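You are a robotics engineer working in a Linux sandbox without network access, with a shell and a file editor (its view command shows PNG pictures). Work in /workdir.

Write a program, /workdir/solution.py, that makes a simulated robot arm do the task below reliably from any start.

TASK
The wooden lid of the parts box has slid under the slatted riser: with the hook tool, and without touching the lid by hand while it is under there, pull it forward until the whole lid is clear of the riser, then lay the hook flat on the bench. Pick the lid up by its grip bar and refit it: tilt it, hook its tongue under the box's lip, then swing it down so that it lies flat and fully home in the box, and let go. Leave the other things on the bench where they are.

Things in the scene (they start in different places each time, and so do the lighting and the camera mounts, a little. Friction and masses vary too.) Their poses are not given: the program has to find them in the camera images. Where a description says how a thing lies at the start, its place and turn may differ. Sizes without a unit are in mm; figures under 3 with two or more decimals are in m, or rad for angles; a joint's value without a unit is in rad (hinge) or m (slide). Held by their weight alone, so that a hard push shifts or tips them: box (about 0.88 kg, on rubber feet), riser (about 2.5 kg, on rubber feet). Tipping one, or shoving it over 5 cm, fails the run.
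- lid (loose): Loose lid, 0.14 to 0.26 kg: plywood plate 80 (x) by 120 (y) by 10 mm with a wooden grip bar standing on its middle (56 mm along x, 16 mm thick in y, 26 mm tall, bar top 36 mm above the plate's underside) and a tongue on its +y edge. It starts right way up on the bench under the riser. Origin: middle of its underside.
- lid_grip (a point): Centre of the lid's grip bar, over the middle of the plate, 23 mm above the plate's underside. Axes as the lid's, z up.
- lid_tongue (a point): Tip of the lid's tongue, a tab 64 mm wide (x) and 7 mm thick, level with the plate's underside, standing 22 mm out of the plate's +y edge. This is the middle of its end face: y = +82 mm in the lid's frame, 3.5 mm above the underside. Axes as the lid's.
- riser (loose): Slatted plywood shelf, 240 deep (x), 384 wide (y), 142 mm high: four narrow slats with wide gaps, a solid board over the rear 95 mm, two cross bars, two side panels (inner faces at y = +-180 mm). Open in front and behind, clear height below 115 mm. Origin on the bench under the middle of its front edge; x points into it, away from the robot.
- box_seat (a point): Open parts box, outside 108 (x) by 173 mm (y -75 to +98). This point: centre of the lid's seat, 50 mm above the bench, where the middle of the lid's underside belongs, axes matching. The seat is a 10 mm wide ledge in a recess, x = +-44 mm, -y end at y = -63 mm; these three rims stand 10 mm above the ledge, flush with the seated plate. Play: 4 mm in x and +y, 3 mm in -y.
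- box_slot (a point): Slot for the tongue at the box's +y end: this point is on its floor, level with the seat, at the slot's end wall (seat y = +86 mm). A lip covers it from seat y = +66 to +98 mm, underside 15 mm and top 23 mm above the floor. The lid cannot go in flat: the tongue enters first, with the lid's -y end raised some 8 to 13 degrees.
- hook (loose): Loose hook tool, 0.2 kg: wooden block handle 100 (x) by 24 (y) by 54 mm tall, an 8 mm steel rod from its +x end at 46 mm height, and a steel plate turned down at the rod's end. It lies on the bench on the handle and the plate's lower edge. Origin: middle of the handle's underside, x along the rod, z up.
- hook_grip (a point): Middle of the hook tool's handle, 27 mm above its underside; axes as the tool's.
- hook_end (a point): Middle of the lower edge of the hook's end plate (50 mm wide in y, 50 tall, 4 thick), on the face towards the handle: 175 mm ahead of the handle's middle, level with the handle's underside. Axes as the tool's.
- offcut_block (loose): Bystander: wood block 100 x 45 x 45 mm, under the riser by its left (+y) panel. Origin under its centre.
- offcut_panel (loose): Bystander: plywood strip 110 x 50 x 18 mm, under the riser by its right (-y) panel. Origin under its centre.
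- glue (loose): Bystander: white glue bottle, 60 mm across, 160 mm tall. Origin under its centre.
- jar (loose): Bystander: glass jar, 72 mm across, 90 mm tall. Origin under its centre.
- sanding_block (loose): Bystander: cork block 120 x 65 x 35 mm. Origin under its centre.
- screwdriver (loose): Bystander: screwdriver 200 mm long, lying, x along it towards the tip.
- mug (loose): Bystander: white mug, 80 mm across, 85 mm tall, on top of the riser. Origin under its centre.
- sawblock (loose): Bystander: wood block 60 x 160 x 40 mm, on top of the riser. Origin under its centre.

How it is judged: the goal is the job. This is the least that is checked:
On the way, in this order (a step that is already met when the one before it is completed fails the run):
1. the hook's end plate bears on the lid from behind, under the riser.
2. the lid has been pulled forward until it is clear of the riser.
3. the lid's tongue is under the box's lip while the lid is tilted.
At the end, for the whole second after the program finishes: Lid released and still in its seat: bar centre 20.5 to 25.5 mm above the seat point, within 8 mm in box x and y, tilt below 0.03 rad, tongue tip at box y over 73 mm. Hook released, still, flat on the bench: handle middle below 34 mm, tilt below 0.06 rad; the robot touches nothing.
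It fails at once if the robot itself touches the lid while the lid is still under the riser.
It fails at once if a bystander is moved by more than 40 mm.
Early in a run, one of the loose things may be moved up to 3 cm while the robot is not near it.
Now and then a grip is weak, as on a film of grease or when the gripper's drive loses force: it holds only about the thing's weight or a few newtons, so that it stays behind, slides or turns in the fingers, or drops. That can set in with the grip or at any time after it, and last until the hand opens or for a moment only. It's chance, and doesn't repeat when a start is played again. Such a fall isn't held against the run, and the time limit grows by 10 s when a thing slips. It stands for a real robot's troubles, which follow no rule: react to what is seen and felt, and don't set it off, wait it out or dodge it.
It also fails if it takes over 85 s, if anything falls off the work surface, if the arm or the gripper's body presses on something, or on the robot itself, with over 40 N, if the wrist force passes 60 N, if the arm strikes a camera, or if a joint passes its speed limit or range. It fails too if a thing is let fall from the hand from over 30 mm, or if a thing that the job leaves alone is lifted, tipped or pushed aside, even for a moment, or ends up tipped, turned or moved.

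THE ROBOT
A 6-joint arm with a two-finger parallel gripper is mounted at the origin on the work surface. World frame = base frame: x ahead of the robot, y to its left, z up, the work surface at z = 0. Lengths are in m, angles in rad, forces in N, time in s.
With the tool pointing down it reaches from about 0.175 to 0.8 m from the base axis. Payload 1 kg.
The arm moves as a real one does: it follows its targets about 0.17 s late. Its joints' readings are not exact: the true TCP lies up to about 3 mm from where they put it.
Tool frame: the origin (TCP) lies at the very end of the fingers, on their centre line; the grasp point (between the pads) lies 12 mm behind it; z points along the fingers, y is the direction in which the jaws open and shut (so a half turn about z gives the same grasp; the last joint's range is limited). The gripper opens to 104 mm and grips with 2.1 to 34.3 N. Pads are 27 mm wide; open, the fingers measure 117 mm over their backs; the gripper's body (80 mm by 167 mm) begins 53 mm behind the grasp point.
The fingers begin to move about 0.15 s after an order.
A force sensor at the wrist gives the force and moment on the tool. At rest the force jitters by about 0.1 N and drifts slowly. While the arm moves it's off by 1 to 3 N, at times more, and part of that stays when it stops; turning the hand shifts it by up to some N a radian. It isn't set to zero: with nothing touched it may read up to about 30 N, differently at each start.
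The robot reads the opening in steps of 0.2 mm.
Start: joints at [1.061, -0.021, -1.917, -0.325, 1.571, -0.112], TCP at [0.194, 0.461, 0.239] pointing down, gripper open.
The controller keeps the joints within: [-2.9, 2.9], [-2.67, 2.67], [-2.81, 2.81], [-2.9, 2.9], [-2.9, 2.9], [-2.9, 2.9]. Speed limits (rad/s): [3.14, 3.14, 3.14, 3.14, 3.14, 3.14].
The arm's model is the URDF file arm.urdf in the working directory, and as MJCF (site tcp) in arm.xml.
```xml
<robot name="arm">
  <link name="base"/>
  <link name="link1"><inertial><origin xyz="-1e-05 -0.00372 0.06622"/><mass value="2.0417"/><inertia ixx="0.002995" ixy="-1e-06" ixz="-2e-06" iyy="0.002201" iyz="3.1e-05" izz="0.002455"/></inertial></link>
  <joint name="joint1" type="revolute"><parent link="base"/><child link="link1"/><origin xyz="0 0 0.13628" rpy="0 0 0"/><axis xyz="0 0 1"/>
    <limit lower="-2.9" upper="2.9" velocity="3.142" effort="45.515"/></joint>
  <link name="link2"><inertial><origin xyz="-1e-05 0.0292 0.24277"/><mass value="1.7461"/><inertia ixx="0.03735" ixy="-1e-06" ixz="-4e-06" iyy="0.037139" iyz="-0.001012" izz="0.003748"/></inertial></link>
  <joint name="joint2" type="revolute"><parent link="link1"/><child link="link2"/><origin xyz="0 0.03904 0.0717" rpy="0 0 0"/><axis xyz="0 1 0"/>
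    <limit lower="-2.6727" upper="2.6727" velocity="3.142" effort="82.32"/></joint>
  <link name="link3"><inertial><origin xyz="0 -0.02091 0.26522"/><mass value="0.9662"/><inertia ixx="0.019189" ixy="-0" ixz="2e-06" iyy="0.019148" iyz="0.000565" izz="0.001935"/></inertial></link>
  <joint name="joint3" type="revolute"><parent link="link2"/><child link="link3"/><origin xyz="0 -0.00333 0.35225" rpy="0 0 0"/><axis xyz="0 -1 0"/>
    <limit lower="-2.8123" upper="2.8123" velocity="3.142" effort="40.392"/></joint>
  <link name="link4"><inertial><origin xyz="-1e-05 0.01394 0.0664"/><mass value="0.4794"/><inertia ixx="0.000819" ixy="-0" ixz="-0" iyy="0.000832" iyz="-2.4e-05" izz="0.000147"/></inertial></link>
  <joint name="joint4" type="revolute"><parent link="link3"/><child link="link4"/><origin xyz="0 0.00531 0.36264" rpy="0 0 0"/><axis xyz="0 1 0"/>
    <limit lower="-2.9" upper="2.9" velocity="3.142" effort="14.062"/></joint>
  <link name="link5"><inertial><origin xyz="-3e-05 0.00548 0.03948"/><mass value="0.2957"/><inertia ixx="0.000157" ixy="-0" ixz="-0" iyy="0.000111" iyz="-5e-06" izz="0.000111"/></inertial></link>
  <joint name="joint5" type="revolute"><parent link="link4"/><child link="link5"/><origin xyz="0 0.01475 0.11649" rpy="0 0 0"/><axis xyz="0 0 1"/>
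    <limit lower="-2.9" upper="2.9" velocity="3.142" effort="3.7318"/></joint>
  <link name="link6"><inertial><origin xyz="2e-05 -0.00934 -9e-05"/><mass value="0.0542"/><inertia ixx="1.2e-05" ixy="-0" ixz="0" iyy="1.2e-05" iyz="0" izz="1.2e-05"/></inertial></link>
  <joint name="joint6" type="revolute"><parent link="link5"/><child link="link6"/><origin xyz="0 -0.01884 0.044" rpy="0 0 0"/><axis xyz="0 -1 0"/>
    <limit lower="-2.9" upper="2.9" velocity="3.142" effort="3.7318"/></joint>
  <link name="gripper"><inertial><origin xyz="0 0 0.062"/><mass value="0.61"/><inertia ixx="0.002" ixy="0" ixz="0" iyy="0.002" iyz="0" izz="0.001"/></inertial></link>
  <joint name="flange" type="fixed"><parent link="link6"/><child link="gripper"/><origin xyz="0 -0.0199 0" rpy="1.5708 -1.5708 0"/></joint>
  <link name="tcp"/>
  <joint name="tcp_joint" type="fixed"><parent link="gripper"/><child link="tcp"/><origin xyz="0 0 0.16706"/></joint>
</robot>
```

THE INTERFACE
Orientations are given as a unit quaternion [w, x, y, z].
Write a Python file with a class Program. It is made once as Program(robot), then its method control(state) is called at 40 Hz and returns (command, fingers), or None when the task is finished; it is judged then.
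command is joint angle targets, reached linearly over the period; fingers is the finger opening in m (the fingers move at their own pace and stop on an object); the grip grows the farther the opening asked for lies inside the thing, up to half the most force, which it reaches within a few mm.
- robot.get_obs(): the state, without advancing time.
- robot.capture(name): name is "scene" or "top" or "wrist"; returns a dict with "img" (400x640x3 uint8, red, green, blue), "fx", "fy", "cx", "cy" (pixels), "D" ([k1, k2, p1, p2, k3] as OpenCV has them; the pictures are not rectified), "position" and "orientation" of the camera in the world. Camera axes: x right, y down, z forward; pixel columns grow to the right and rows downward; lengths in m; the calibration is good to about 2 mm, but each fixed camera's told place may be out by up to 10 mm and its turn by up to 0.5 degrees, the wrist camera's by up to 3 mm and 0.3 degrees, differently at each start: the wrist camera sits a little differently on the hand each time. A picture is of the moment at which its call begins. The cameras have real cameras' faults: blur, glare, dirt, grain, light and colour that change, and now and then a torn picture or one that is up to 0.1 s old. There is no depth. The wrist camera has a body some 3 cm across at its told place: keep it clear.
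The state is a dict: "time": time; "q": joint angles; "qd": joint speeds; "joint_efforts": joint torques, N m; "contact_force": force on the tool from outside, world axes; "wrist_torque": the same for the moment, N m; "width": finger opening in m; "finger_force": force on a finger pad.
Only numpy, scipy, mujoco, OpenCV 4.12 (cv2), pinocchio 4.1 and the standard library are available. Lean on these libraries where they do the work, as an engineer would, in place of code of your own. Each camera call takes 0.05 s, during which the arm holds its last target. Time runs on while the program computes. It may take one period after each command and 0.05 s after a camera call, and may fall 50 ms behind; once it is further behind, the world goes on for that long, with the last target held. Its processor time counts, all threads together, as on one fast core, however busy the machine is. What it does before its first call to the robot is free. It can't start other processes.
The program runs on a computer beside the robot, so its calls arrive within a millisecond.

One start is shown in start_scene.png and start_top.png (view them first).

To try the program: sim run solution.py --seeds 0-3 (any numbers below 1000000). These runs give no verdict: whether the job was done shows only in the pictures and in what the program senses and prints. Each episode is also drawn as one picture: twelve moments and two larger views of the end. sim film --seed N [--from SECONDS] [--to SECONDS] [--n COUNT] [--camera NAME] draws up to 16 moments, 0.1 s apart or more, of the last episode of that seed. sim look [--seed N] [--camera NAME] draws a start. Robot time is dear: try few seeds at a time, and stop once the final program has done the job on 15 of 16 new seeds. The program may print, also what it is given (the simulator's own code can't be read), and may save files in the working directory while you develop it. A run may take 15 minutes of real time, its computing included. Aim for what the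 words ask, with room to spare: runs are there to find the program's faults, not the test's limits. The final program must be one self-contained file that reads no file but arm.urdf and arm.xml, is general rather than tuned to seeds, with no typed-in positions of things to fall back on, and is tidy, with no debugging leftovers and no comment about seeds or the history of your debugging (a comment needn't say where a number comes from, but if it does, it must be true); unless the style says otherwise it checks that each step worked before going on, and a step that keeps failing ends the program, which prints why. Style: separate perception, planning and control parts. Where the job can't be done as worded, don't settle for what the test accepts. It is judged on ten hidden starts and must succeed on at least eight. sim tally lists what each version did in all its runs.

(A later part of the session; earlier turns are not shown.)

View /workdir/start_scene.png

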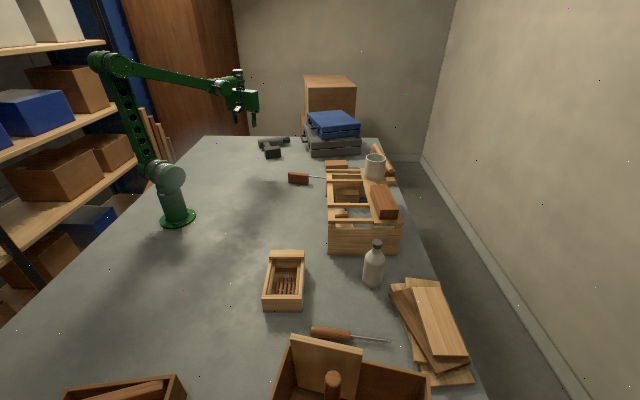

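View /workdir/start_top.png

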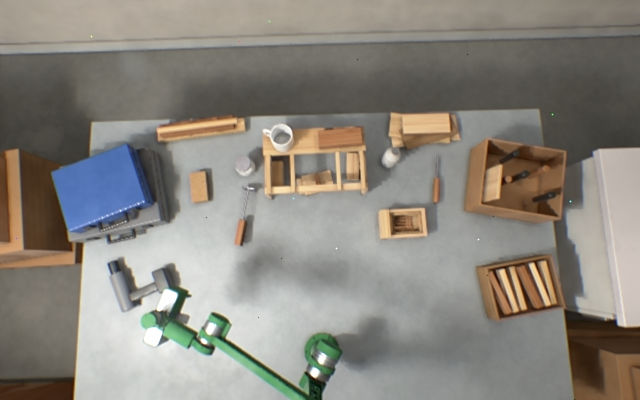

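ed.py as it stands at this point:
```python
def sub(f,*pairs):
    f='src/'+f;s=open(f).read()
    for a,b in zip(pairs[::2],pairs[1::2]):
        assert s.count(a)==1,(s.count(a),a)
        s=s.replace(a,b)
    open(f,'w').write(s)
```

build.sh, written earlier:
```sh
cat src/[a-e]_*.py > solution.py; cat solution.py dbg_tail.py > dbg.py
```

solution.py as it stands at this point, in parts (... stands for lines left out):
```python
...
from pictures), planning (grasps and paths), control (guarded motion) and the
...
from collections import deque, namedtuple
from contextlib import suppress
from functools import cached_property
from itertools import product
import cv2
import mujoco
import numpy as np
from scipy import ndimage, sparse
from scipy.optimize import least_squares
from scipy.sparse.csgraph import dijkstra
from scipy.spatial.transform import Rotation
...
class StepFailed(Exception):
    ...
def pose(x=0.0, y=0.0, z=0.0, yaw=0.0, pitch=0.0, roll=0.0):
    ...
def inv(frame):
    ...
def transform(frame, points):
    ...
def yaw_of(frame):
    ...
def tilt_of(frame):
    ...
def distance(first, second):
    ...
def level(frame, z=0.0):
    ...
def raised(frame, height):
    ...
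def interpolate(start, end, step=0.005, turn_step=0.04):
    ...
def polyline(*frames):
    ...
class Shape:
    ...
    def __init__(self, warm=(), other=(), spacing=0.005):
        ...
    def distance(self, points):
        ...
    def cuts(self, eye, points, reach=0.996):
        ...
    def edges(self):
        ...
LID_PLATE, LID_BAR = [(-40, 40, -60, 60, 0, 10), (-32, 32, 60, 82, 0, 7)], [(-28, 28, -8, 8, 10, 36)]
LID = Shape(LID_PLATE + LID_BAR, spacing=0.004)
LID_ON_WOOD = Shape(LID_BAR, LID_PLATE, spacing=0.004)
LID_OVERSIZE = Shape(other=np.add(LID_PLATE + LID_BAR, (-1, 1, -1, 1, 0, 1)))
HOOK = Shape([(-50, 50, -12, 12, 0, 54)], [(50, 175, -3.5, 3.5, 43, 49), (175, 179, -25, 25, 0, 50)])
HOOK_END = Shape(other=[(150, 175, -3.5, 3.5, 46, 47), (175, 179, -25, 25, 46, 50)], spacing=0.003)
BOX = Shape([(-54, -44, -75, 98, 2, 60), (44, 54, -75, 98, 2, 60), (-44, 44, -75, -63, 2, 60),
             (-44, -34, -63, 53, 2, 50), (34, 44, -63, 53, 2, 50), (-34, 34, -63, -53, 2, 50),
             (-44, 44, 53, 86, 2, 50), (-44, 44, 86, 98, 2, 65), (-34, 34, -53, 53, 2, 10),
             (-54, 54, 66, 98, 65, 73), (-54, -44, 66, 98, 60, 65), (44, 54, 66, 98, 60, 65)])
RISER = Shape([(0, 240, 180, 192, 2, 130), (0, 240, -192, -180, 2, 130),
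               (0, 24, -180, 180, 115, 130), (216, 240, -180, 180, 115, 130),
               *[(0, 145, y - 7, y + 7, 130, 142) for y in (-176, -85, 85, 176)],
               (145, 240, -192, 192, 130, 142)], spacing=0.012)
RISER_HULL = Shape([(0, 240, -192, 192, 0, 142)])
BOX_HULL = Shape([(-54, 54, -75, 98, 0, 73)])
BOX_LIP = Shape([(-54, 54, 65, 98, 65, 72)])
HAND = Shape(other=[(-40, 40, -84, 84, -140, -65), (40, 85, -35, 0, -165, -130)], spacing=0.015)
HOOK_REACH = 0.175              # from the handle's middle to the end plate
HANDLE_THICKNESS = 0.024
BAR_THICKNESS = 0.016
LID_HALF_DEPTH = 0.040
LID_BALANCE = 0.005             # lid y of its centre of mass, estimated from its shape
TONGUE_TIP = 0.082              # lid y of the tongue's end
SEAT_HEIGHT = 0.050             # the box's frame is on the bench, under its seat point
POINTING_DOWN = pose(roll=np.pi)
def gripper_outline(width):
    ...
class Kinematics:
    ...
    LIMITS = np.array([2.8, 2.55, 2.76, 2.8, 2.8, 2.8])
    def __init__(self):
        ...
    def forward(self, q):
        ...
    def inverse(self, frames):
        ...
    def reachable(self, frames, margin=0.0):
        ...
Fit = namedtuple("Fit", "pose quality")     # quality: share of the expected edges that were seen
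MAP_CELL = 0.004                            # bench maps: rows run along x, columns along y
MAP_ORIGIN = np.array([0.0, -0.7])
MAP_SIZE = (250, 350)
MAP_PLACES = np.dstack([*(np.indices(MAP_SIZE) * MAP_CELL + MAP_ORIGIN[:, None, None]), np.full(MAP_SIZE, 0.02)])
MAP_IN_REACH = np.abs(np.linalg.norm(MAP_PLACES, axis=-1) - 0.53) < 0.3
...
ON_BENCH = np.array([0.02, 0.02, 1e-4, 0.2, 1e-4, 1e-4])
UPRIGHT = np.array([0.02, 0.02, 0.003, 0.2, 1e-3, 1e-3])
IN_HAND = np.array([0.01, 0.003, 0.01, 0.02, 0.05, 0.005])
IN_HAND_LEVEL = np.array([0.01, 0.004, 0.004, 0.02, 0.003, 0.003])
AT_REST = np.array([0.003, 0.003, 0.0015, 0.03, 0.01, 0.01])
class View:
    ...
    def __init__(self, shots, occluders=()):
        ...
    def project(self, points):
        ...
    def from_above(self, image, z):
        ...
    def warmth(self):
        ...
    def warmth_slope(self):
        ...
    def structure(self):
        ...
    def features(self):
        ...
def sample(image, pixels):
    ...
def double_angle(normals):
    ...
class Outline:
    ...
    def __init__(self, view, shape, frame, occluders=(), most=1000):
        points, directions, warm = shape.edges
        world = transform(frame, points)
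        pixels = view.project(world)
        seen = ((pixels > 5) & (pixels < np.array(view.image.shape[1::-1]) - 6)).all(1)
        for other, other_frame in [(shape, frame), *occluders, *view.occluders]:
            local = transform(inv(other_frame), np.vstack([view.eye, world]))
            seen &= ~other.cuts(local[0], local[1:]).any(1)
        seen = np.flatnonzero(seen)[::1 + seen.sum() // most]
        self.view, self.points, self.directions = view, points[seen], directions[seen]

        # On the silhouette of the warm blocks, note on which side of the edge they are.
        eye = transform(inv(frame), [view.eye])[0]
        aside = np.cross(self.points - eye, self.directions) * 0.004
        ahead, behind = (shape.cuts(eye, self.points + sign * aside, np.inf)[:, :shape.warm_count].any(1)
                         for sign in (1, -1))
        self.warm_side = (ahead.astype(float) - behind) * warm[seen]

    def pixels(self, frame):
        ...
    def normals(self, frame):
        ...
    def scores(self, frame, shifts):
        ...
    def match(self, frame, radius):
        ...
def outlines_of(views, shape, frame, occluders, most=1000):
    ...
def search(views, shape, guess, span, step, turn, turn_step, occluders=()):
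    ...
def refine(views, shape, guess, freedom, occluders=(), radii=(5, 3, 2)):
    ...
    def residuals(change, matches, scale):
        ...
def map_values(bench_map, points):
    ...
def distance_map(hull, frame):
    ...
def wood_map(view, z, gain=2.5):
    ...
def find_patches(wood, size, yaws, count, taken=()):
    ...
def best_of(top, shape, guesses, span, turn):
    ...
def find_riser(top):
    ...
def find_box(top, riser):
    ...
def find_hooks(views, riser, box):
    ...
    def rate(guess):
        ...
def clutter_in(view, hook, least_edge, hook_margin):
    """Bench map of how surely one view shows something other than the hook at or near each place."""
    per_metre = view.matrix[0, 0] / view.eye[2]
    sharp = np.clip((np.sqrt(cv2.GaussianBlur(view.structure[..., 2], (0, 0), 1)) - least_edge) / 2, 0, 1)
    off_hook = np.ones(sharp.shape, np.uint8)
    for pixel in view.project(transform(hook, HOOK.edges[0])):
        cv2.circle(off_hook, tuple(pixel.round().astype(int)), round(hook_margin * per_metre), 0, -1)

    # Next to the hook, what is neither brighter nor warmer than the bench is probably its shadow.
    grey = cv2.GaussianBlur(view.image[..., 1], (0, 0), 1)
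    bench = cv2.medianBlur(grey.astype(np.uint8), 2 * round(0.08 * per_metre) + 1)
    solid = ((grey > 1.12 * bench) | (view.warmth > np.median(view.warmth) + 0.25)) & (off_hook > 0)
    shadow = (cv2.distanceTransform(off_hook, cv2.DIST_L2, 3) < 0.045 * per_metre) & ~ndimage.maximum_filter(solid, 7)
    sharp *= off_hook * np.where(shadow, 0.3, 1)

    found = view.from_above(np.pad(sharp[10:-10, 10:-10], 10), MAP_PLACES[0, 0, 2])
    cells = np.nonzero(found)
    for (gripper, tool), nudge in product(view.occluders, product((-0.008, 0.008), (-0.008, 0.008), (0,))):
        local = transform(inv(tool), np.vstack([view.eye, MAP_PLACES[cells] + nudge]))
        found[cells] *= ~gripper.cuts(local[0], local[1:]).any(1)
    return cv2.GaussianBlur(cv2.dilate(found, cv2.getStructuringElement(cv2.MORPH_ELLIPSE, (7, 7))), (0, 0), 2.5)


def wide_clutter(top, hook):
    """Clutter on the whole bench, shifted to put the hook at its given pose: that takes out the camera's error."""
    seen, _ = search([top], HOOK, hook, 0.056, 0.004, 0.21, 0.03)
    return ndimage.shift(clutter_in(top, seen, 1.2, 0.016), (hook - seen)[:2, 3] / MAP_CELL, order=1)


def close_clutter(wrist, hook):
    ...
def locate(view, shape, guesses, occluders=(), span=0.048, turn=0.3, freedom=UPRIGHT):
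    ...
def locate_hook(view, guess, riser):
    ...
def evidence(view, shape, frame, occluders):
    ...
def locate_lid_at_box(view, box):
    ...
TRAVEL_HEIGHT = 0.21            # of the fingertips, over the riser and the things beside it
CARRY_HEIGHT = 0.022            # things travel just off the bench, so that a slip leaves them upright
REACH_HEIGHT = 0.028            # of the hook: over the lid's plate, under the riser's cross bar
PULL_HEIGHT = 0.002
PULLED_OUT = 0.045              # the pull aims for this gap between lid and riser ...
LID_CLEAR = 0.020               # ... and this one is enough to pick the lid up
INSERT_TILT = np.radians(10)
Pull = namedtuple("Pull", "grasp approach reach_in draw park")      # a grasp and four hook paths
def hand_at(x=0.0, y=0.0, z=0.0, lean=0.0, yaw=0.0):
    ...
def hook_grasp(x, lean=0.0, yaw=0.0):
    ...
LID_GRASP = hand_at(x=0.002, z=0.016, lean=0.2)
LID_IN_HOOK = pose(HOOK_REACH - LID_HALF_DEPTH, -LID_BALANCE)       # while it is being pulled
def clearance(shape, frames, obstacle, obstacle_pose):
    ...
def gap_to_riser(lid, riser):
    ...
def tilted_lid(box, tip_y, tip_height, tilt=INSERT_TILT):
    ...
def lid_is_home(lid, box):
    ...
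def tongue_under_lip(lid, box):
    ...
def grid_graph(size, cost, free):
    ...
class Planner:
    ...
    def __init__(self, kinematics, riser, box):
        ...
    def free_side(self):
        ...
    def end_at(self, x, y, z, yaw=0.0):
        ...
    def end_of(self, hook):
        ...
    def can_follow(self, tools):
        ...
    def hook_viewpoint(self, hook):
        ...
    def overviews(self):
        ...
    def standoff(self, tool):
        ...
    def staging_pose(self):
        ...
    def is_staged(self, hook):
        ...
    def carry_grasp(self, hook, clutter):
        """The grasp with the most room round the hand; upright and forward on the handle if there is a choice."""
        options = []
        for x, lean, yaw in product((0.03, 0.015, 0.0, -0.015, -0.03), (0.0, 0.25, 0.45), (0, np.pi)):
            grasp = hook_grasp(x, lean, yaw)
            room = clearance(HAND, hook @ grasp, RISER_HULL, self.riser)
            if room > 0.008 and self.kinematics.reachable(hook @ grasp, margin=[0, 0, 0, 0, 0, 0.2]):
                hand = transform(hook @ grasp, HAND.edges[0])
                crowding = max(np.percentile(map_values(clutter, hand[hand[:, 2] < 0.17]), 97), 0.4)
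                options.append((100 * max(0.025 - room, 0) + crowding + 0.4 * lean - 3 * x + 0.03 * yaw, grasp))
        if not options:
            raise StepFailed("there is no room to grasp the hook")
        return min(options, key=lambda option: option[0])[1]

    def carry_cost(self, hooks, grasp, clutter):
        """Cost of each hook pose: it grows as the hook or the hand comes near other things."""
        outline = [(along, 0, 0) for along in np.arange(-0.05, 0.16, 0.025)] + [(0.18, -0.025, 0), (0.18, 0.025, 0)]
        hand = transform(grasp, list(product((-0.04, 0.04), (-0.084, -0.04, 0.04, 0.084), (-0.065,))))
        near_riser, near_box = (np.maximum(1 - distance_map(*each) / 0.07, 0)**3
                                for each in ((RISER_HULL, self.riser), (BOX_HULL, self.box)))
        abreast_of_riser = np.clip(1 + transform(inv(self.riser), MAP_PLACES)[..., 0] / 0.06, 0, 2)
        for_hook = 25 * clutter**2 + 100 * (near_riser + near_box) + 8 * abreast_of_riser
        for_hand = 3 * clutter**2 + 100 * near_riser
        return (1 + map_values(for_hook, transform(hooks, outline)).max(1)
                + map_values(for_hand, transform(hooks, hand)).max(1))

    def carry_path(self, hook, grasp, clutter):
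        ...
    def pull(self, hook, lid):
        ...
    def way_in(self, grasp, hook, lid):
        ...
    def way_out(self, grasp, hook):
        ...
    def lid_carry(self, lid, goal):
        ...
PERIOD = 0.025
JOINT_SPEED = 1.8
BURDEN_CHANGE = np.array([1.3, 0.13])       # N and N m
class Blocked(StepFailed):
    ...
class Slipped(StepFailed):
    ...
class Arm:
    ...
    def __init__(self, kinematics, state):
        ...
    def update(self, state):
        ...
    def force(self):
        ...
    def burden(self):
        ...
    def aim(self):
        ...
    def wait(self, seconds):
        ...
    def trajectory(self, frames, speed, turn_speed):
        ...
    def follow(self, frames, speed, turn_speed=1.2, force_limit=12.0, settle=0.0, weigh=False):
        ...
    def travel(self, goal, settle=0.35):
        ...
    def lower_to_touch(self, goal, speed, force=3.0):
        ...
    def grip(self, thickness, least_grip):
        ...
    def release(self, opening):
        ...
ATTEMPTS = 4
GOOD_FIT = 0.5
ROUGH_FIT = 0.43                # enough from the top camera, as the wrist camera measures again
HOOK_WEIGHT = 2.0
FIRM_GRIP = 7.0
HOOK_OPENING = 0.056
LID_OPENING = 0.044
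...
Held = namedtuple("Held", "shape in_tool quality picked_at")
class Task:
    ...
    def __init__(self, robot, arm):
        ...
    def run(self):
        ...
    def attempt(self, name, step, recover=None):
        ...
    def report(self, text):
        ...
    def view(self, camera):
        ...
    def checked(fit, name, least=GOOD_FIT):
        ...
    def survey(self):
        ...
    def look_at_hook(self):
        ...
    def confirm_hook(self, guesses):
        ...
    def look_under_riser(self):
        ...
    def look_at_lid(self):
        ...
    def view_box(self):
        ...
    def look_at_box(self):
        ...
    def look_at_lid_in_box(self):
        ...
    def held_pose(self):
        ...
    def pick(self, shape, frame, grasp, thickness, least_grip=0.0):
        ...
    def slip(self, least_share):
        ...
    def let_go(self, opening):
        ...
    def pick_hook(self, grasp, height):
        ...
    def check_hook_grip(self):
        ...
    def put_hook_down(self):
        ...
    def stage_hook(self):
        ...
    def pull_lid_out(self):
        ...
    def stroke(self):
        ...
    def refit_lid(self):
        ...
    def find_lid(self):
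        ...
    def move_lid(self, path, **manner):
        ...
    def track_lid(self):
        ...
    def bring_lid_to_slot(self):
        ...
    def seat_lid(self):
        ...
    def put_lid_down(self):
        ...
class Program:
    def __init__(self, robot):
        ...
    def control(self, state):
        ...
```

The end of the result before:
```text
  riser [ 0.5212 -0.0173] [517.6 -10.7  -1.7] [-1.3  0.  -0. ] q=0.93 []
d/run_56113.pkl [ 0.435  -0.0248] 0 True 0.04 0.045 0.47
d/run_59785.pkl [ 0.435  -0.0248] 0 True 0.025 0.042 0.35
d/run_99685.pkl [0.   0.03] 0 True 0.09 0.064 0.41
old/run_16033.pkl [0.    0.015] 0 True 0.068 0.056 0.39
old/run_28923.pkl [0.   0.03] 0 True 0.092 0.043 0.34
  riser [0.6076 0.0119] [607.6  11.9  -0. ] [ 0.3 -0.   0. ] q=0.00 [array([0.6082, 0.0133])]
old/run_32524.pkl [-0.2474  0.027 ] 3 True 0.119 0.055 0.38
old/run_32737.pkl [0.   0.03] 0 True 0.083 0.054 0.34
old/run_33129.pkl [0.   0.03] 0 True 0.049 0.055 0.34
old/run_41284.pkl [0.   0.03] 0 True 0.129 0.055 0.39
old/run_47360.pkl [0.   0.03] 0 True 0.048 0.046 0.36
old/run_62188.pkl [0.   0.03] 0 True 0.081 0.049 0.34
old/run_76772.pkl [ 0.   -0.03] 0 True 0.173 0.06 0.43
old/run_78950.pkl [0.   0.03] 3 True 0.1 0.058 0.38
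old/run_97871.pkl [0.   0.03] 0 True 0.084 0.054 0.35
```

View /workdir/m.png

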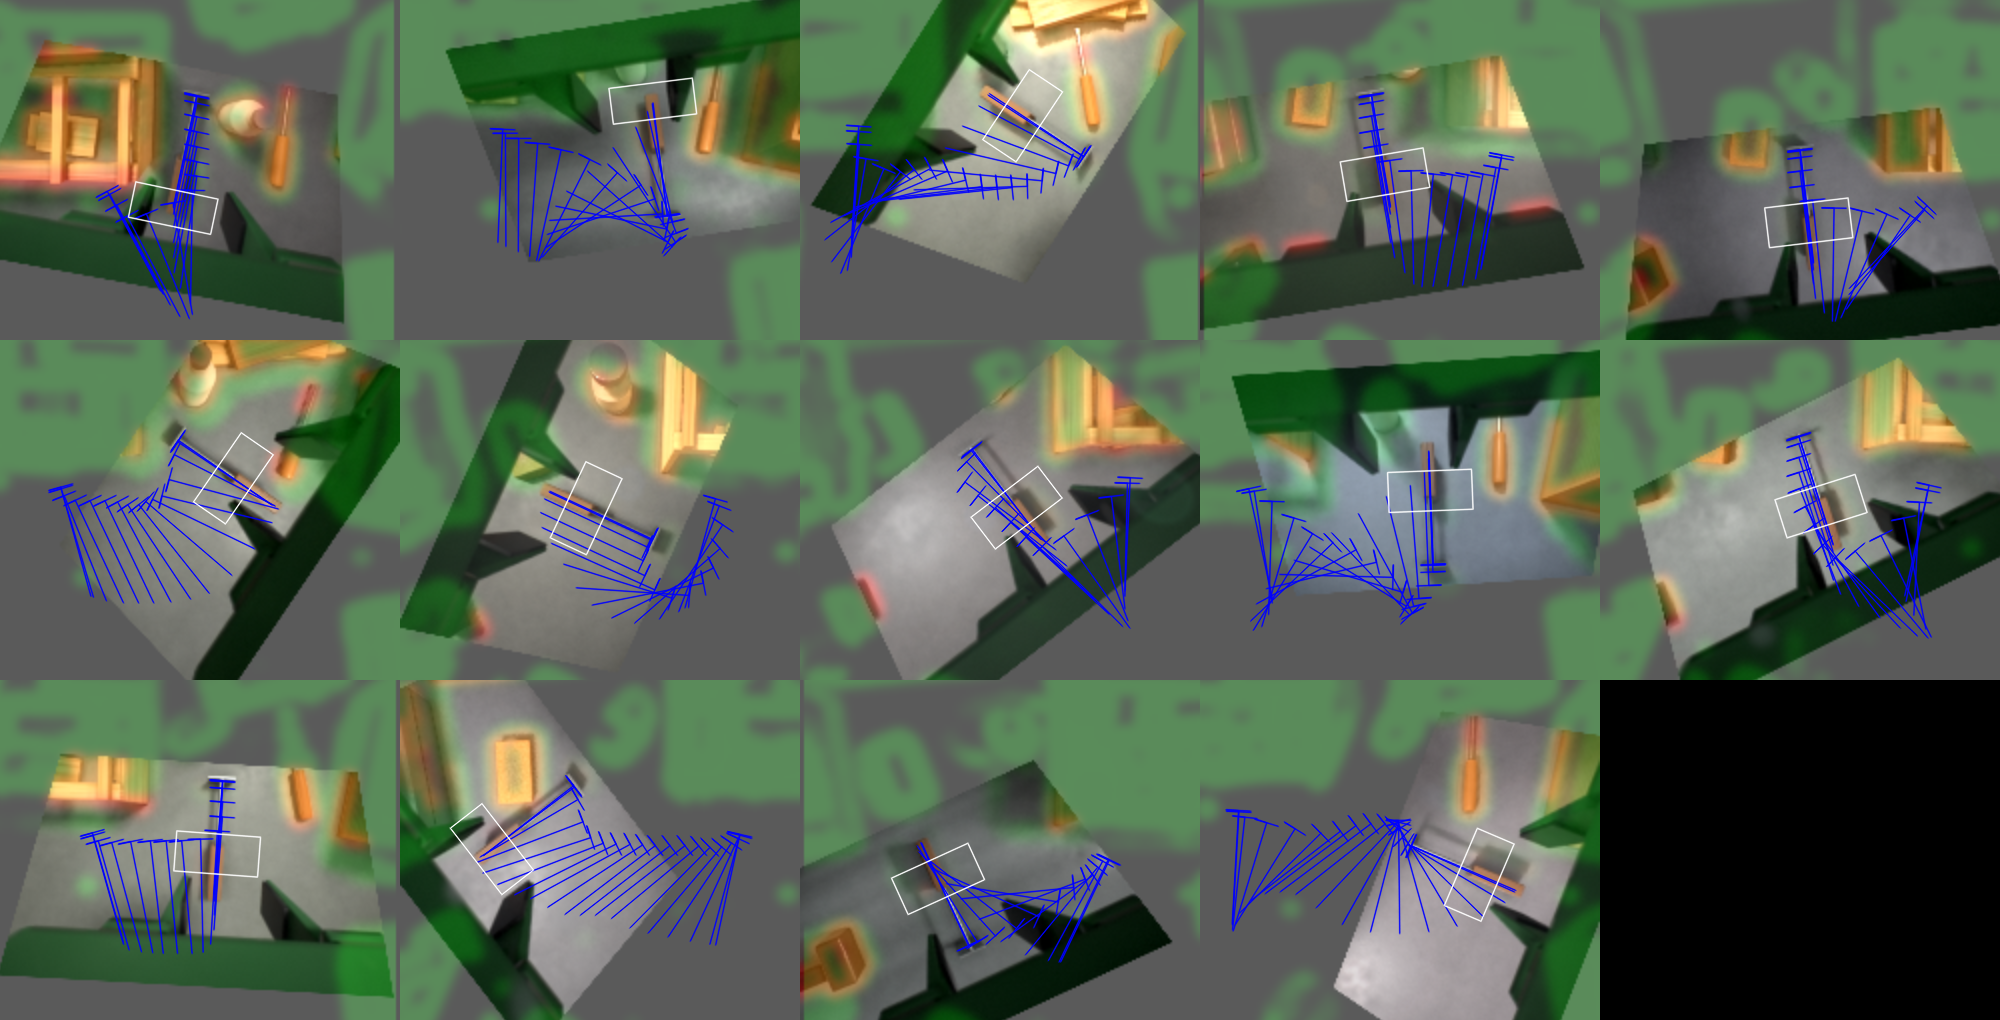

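```bash
cd /workdir; python - <<'E'
from ed import sub
sub('b_perc.py','''at or near each place."""
    per_metre''','''at or near each place.

    Layer 0 has everything.  Layer 1 leaves out wood, and so keeps the tall bystanders, the jar and
    the glue bottle, without the low ones that the gripper's body passes over.
    """
    per_metre''','''    solid = ((grey > 1.12 * bench) | (view.warmth > np.median(view.warmth) + 0.25)) & (off_hook > 0)
''','''    wood = view.warmth > np.median(view.warmth) + 0.25
    solid = ((grey > 1.12 * bench) | wood) & (off_hook > 0)
''','''    found = view.from_above(np.pad(sharp[10:-10, 10:-10], 10), MAP_PLACES[0, 0, 2])
    cells = np.nonzero(found)
''','''    sharp = np.pad(sharp[10:-10, 10:-10], 10)
    by_wood = ndimage.maximum_filter(ndimage.minimum_filter(wood, 3), round(0.036 * per_metre))
    found = view.from_above(np.dstack([sharp, sharp * ~by_wood]), MAP_PLACES[0, 0, 2])
    cells = np.nonzero(found[..., 0])
''','product((-0.008, 0.008), (-0.008, 0.008), (0,))','product((-0.012, 0.012), (-0.012, 0.012), (0,))','local[1:]).any(1)\n    return cv2','local[1:]).any(1, keepdims=True)\n    return cv2',
'(hook - seen)[:2, 3] / MAP_CELL, order=1','[*(hook - seen)[:2, 3] / MAP_CELL, 0], order=1')
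sub('c_plan.py','max(np.percentile(map_values(clutter, hand[hand[:, 2] < 0.17]), 97), 0.4)','max(np.percentile(map_values(clutter[..., 1], hand[hand[:, 2] < 0.17]), 97), 0.35)',
'25 * clutter**2','25 * clutter[..., 0]**2','3 * clutter**2','8 * clutter[..., 1]**2')
E
sh build.sh; sed -i 's/100\*c;/150*c[...,1];/; s/50\*cl;/90*cl[...,1];/' t9.py; python t9.py;  awk 'length>120' solution.py
```

View /workdir/m.png

```text
  riser [ 0.5212 -0.0173] [517.6 -10.7  -1.7] [-1.3  0.  -0. ] q=0.93 []
d/run_56113.pkl [ 0.435  -0.0248] 0 True 0.04 0.045 0.55
d/run_59785.pkl [0.   0.03] 0 True 0.095 0.062 0.39
d/run_99685.pkl [0.   0.03] 0 True 0.092 0.064 0.44
old/run_16033.pkl [0.    0.015] 0 True 0.068 0.056 0.38
old/run_28923.pkl [0.   0.03] 0 True 0.092 0.043 0.39
  riser [0.6076 0.0119] [607.6  11.9  -0. ] [ 0.3 -0.   0. ] q=0.00 [array([0.6082, 0.0133])]
old/run_32524.pkl [0.   0.03] 0 True 0.121 0.055 0.43
old/run_32737.pkl [0.   0.03] 0 True 0.083 0.054 0.41
old/run_33129.pkl [0.   0.03] 0 True 0.049 0.055 0.38
old/run_41284.pkl [0.   0.03] 0 True 0.129 0.055 0.41
old/run_47360.pkl [0.   0.03] 0 True 0.048 0.046 0.39
old/run_62188.pkl [0.   0.03] 0 True 0.081 0.049 0.39
old/run_76772.pkl [0.   0.03] 0 True 0.125 0.06 0.45
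old/run_78950.pkl [0.   0.03] 3 True 0.117 0.058 0.38
old/run_97871.pkl [0.   0.03] 0 True 0.085 0.054 0.36
```

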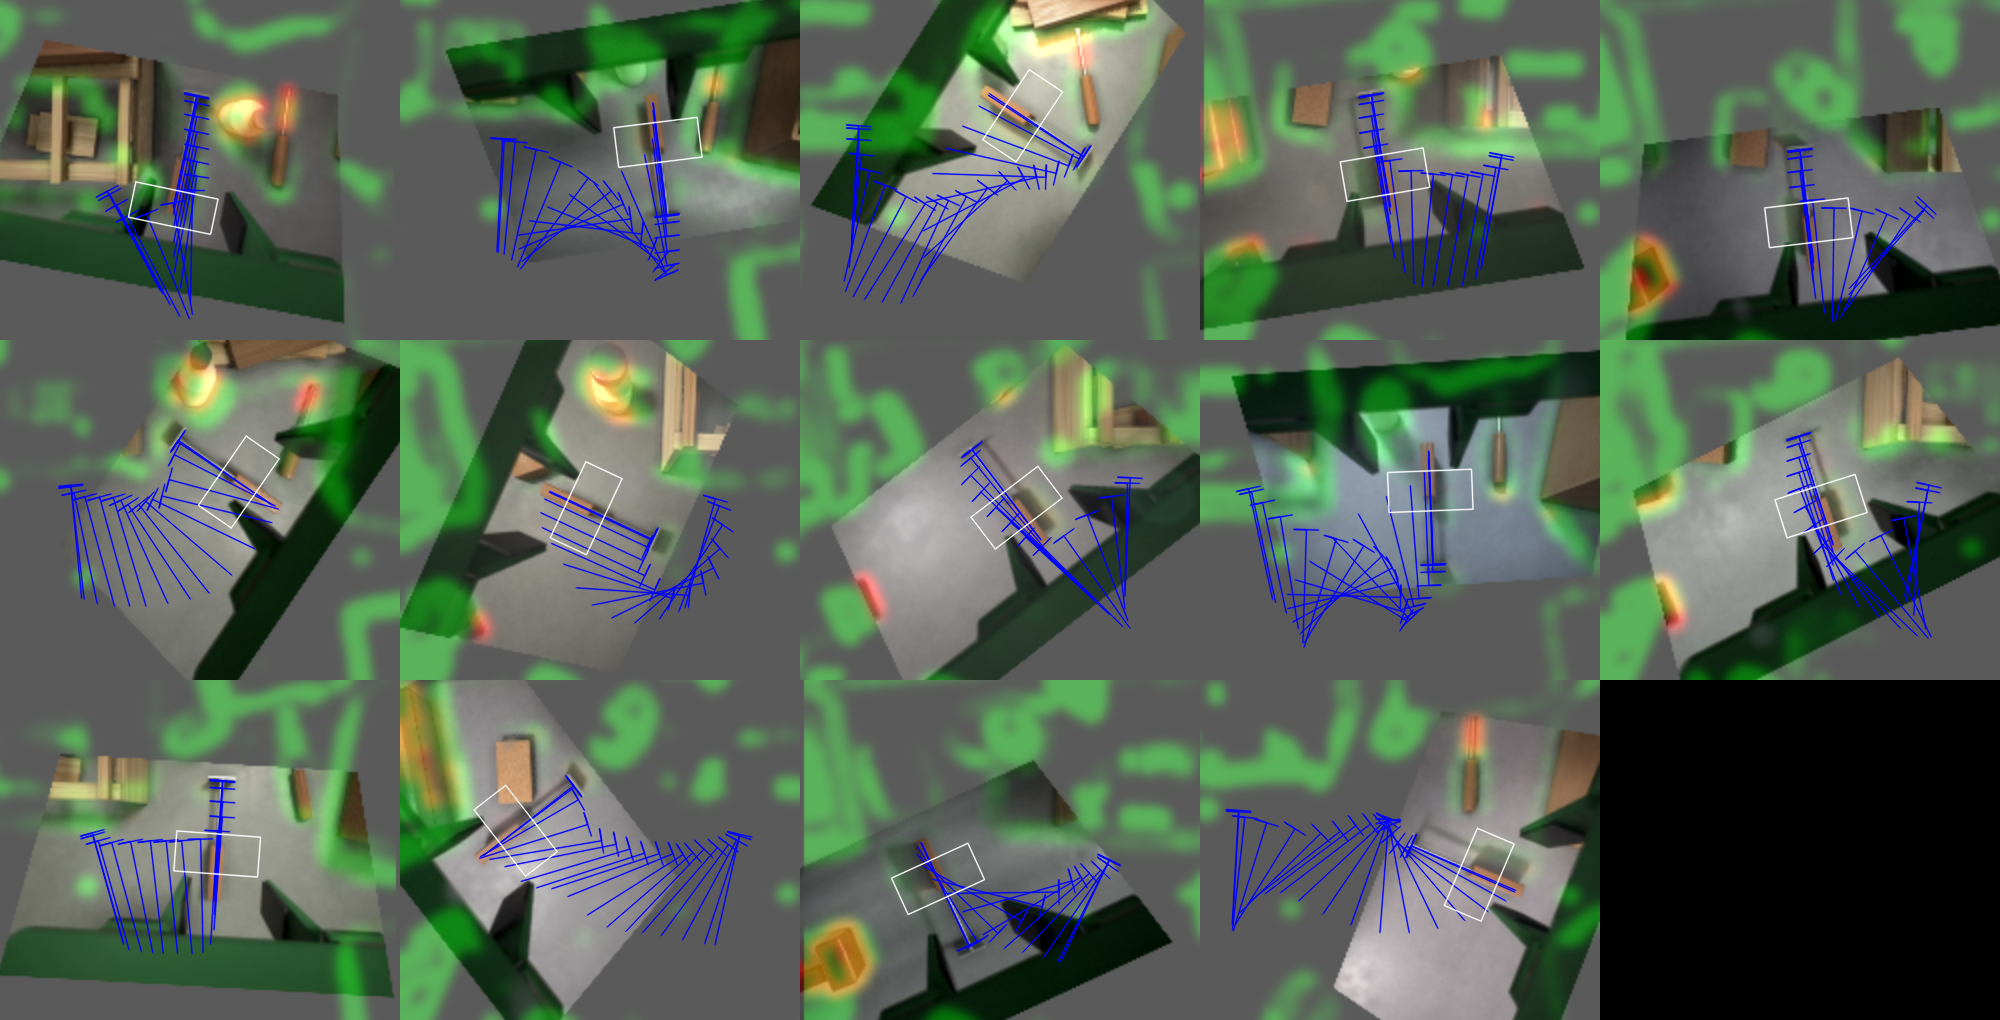

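```bash
cd /workdir; md5sum solution.py; printf '204\n300\n301\n302\n' | xargs -P4 -I{} sh -c 'sim run solution.py --seeds {} > r{}.txt'; cat r204.txt r30[0-2].txt | grep -E 'seed [0-9]+:|peaks|fail|shift|done|giving|rror'; f=$(sim film --seed 204 --from 3.5 --to 13 --n 12 --camera wrist); cp $(echo $f | grep -o '/workdir[^ ]*png') m0.png
```

View /workdir/m0.png

```text
d8fdc8c1d4601d84404d55d2de3704e7  solution.py
seed 204: ran (67.83 s, 3.57 s of it while the program computed)
  peaks (forces smoothed over 0.04 s; joint_speed as a share of its limit): {'wrist_N': 3.25, 'joint_speed': 0.57}
    [  7.7 s] bringing the hook to the riser failed: the hook has been moved
    [ 66.1 s] done: the lid is home and the hook lies on the bench
seed 300: ran (52.37 s, 2.62 s of it while the program computed)
  peaks (forces smoothed over 0.04 s; joint_speed as a share of its limit): {'wrist_N': 3.19, 'joint_speed': 0.58}
    [ 50.6 s] done: the lid is home and the hook lies on the bench
seed 301: ran (56.02 s, 2.99 s of it while the program computed)
  peaks (forces smoothed over 0.04 s; joint_speed as a share of its limit): {'wrist_N': 3.4, 'joint_speed': 0.58}
    [  6.3 s] bringing the hook to the riser failed: the hook has been moved
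    [ 54.3 s] done: the lid is home and the hook lies on the bench
seed 302: ran (52.04 s, 2.52 s of it while the program computed)
  peaks (forces smoothed over 0.04 s; joint_speed as a share of its limit): {'wrist_N': 2.8, 'joint_speed': 0.59}
    [ 50.3 s] done: the lid is home and the hook lies on the bench
```

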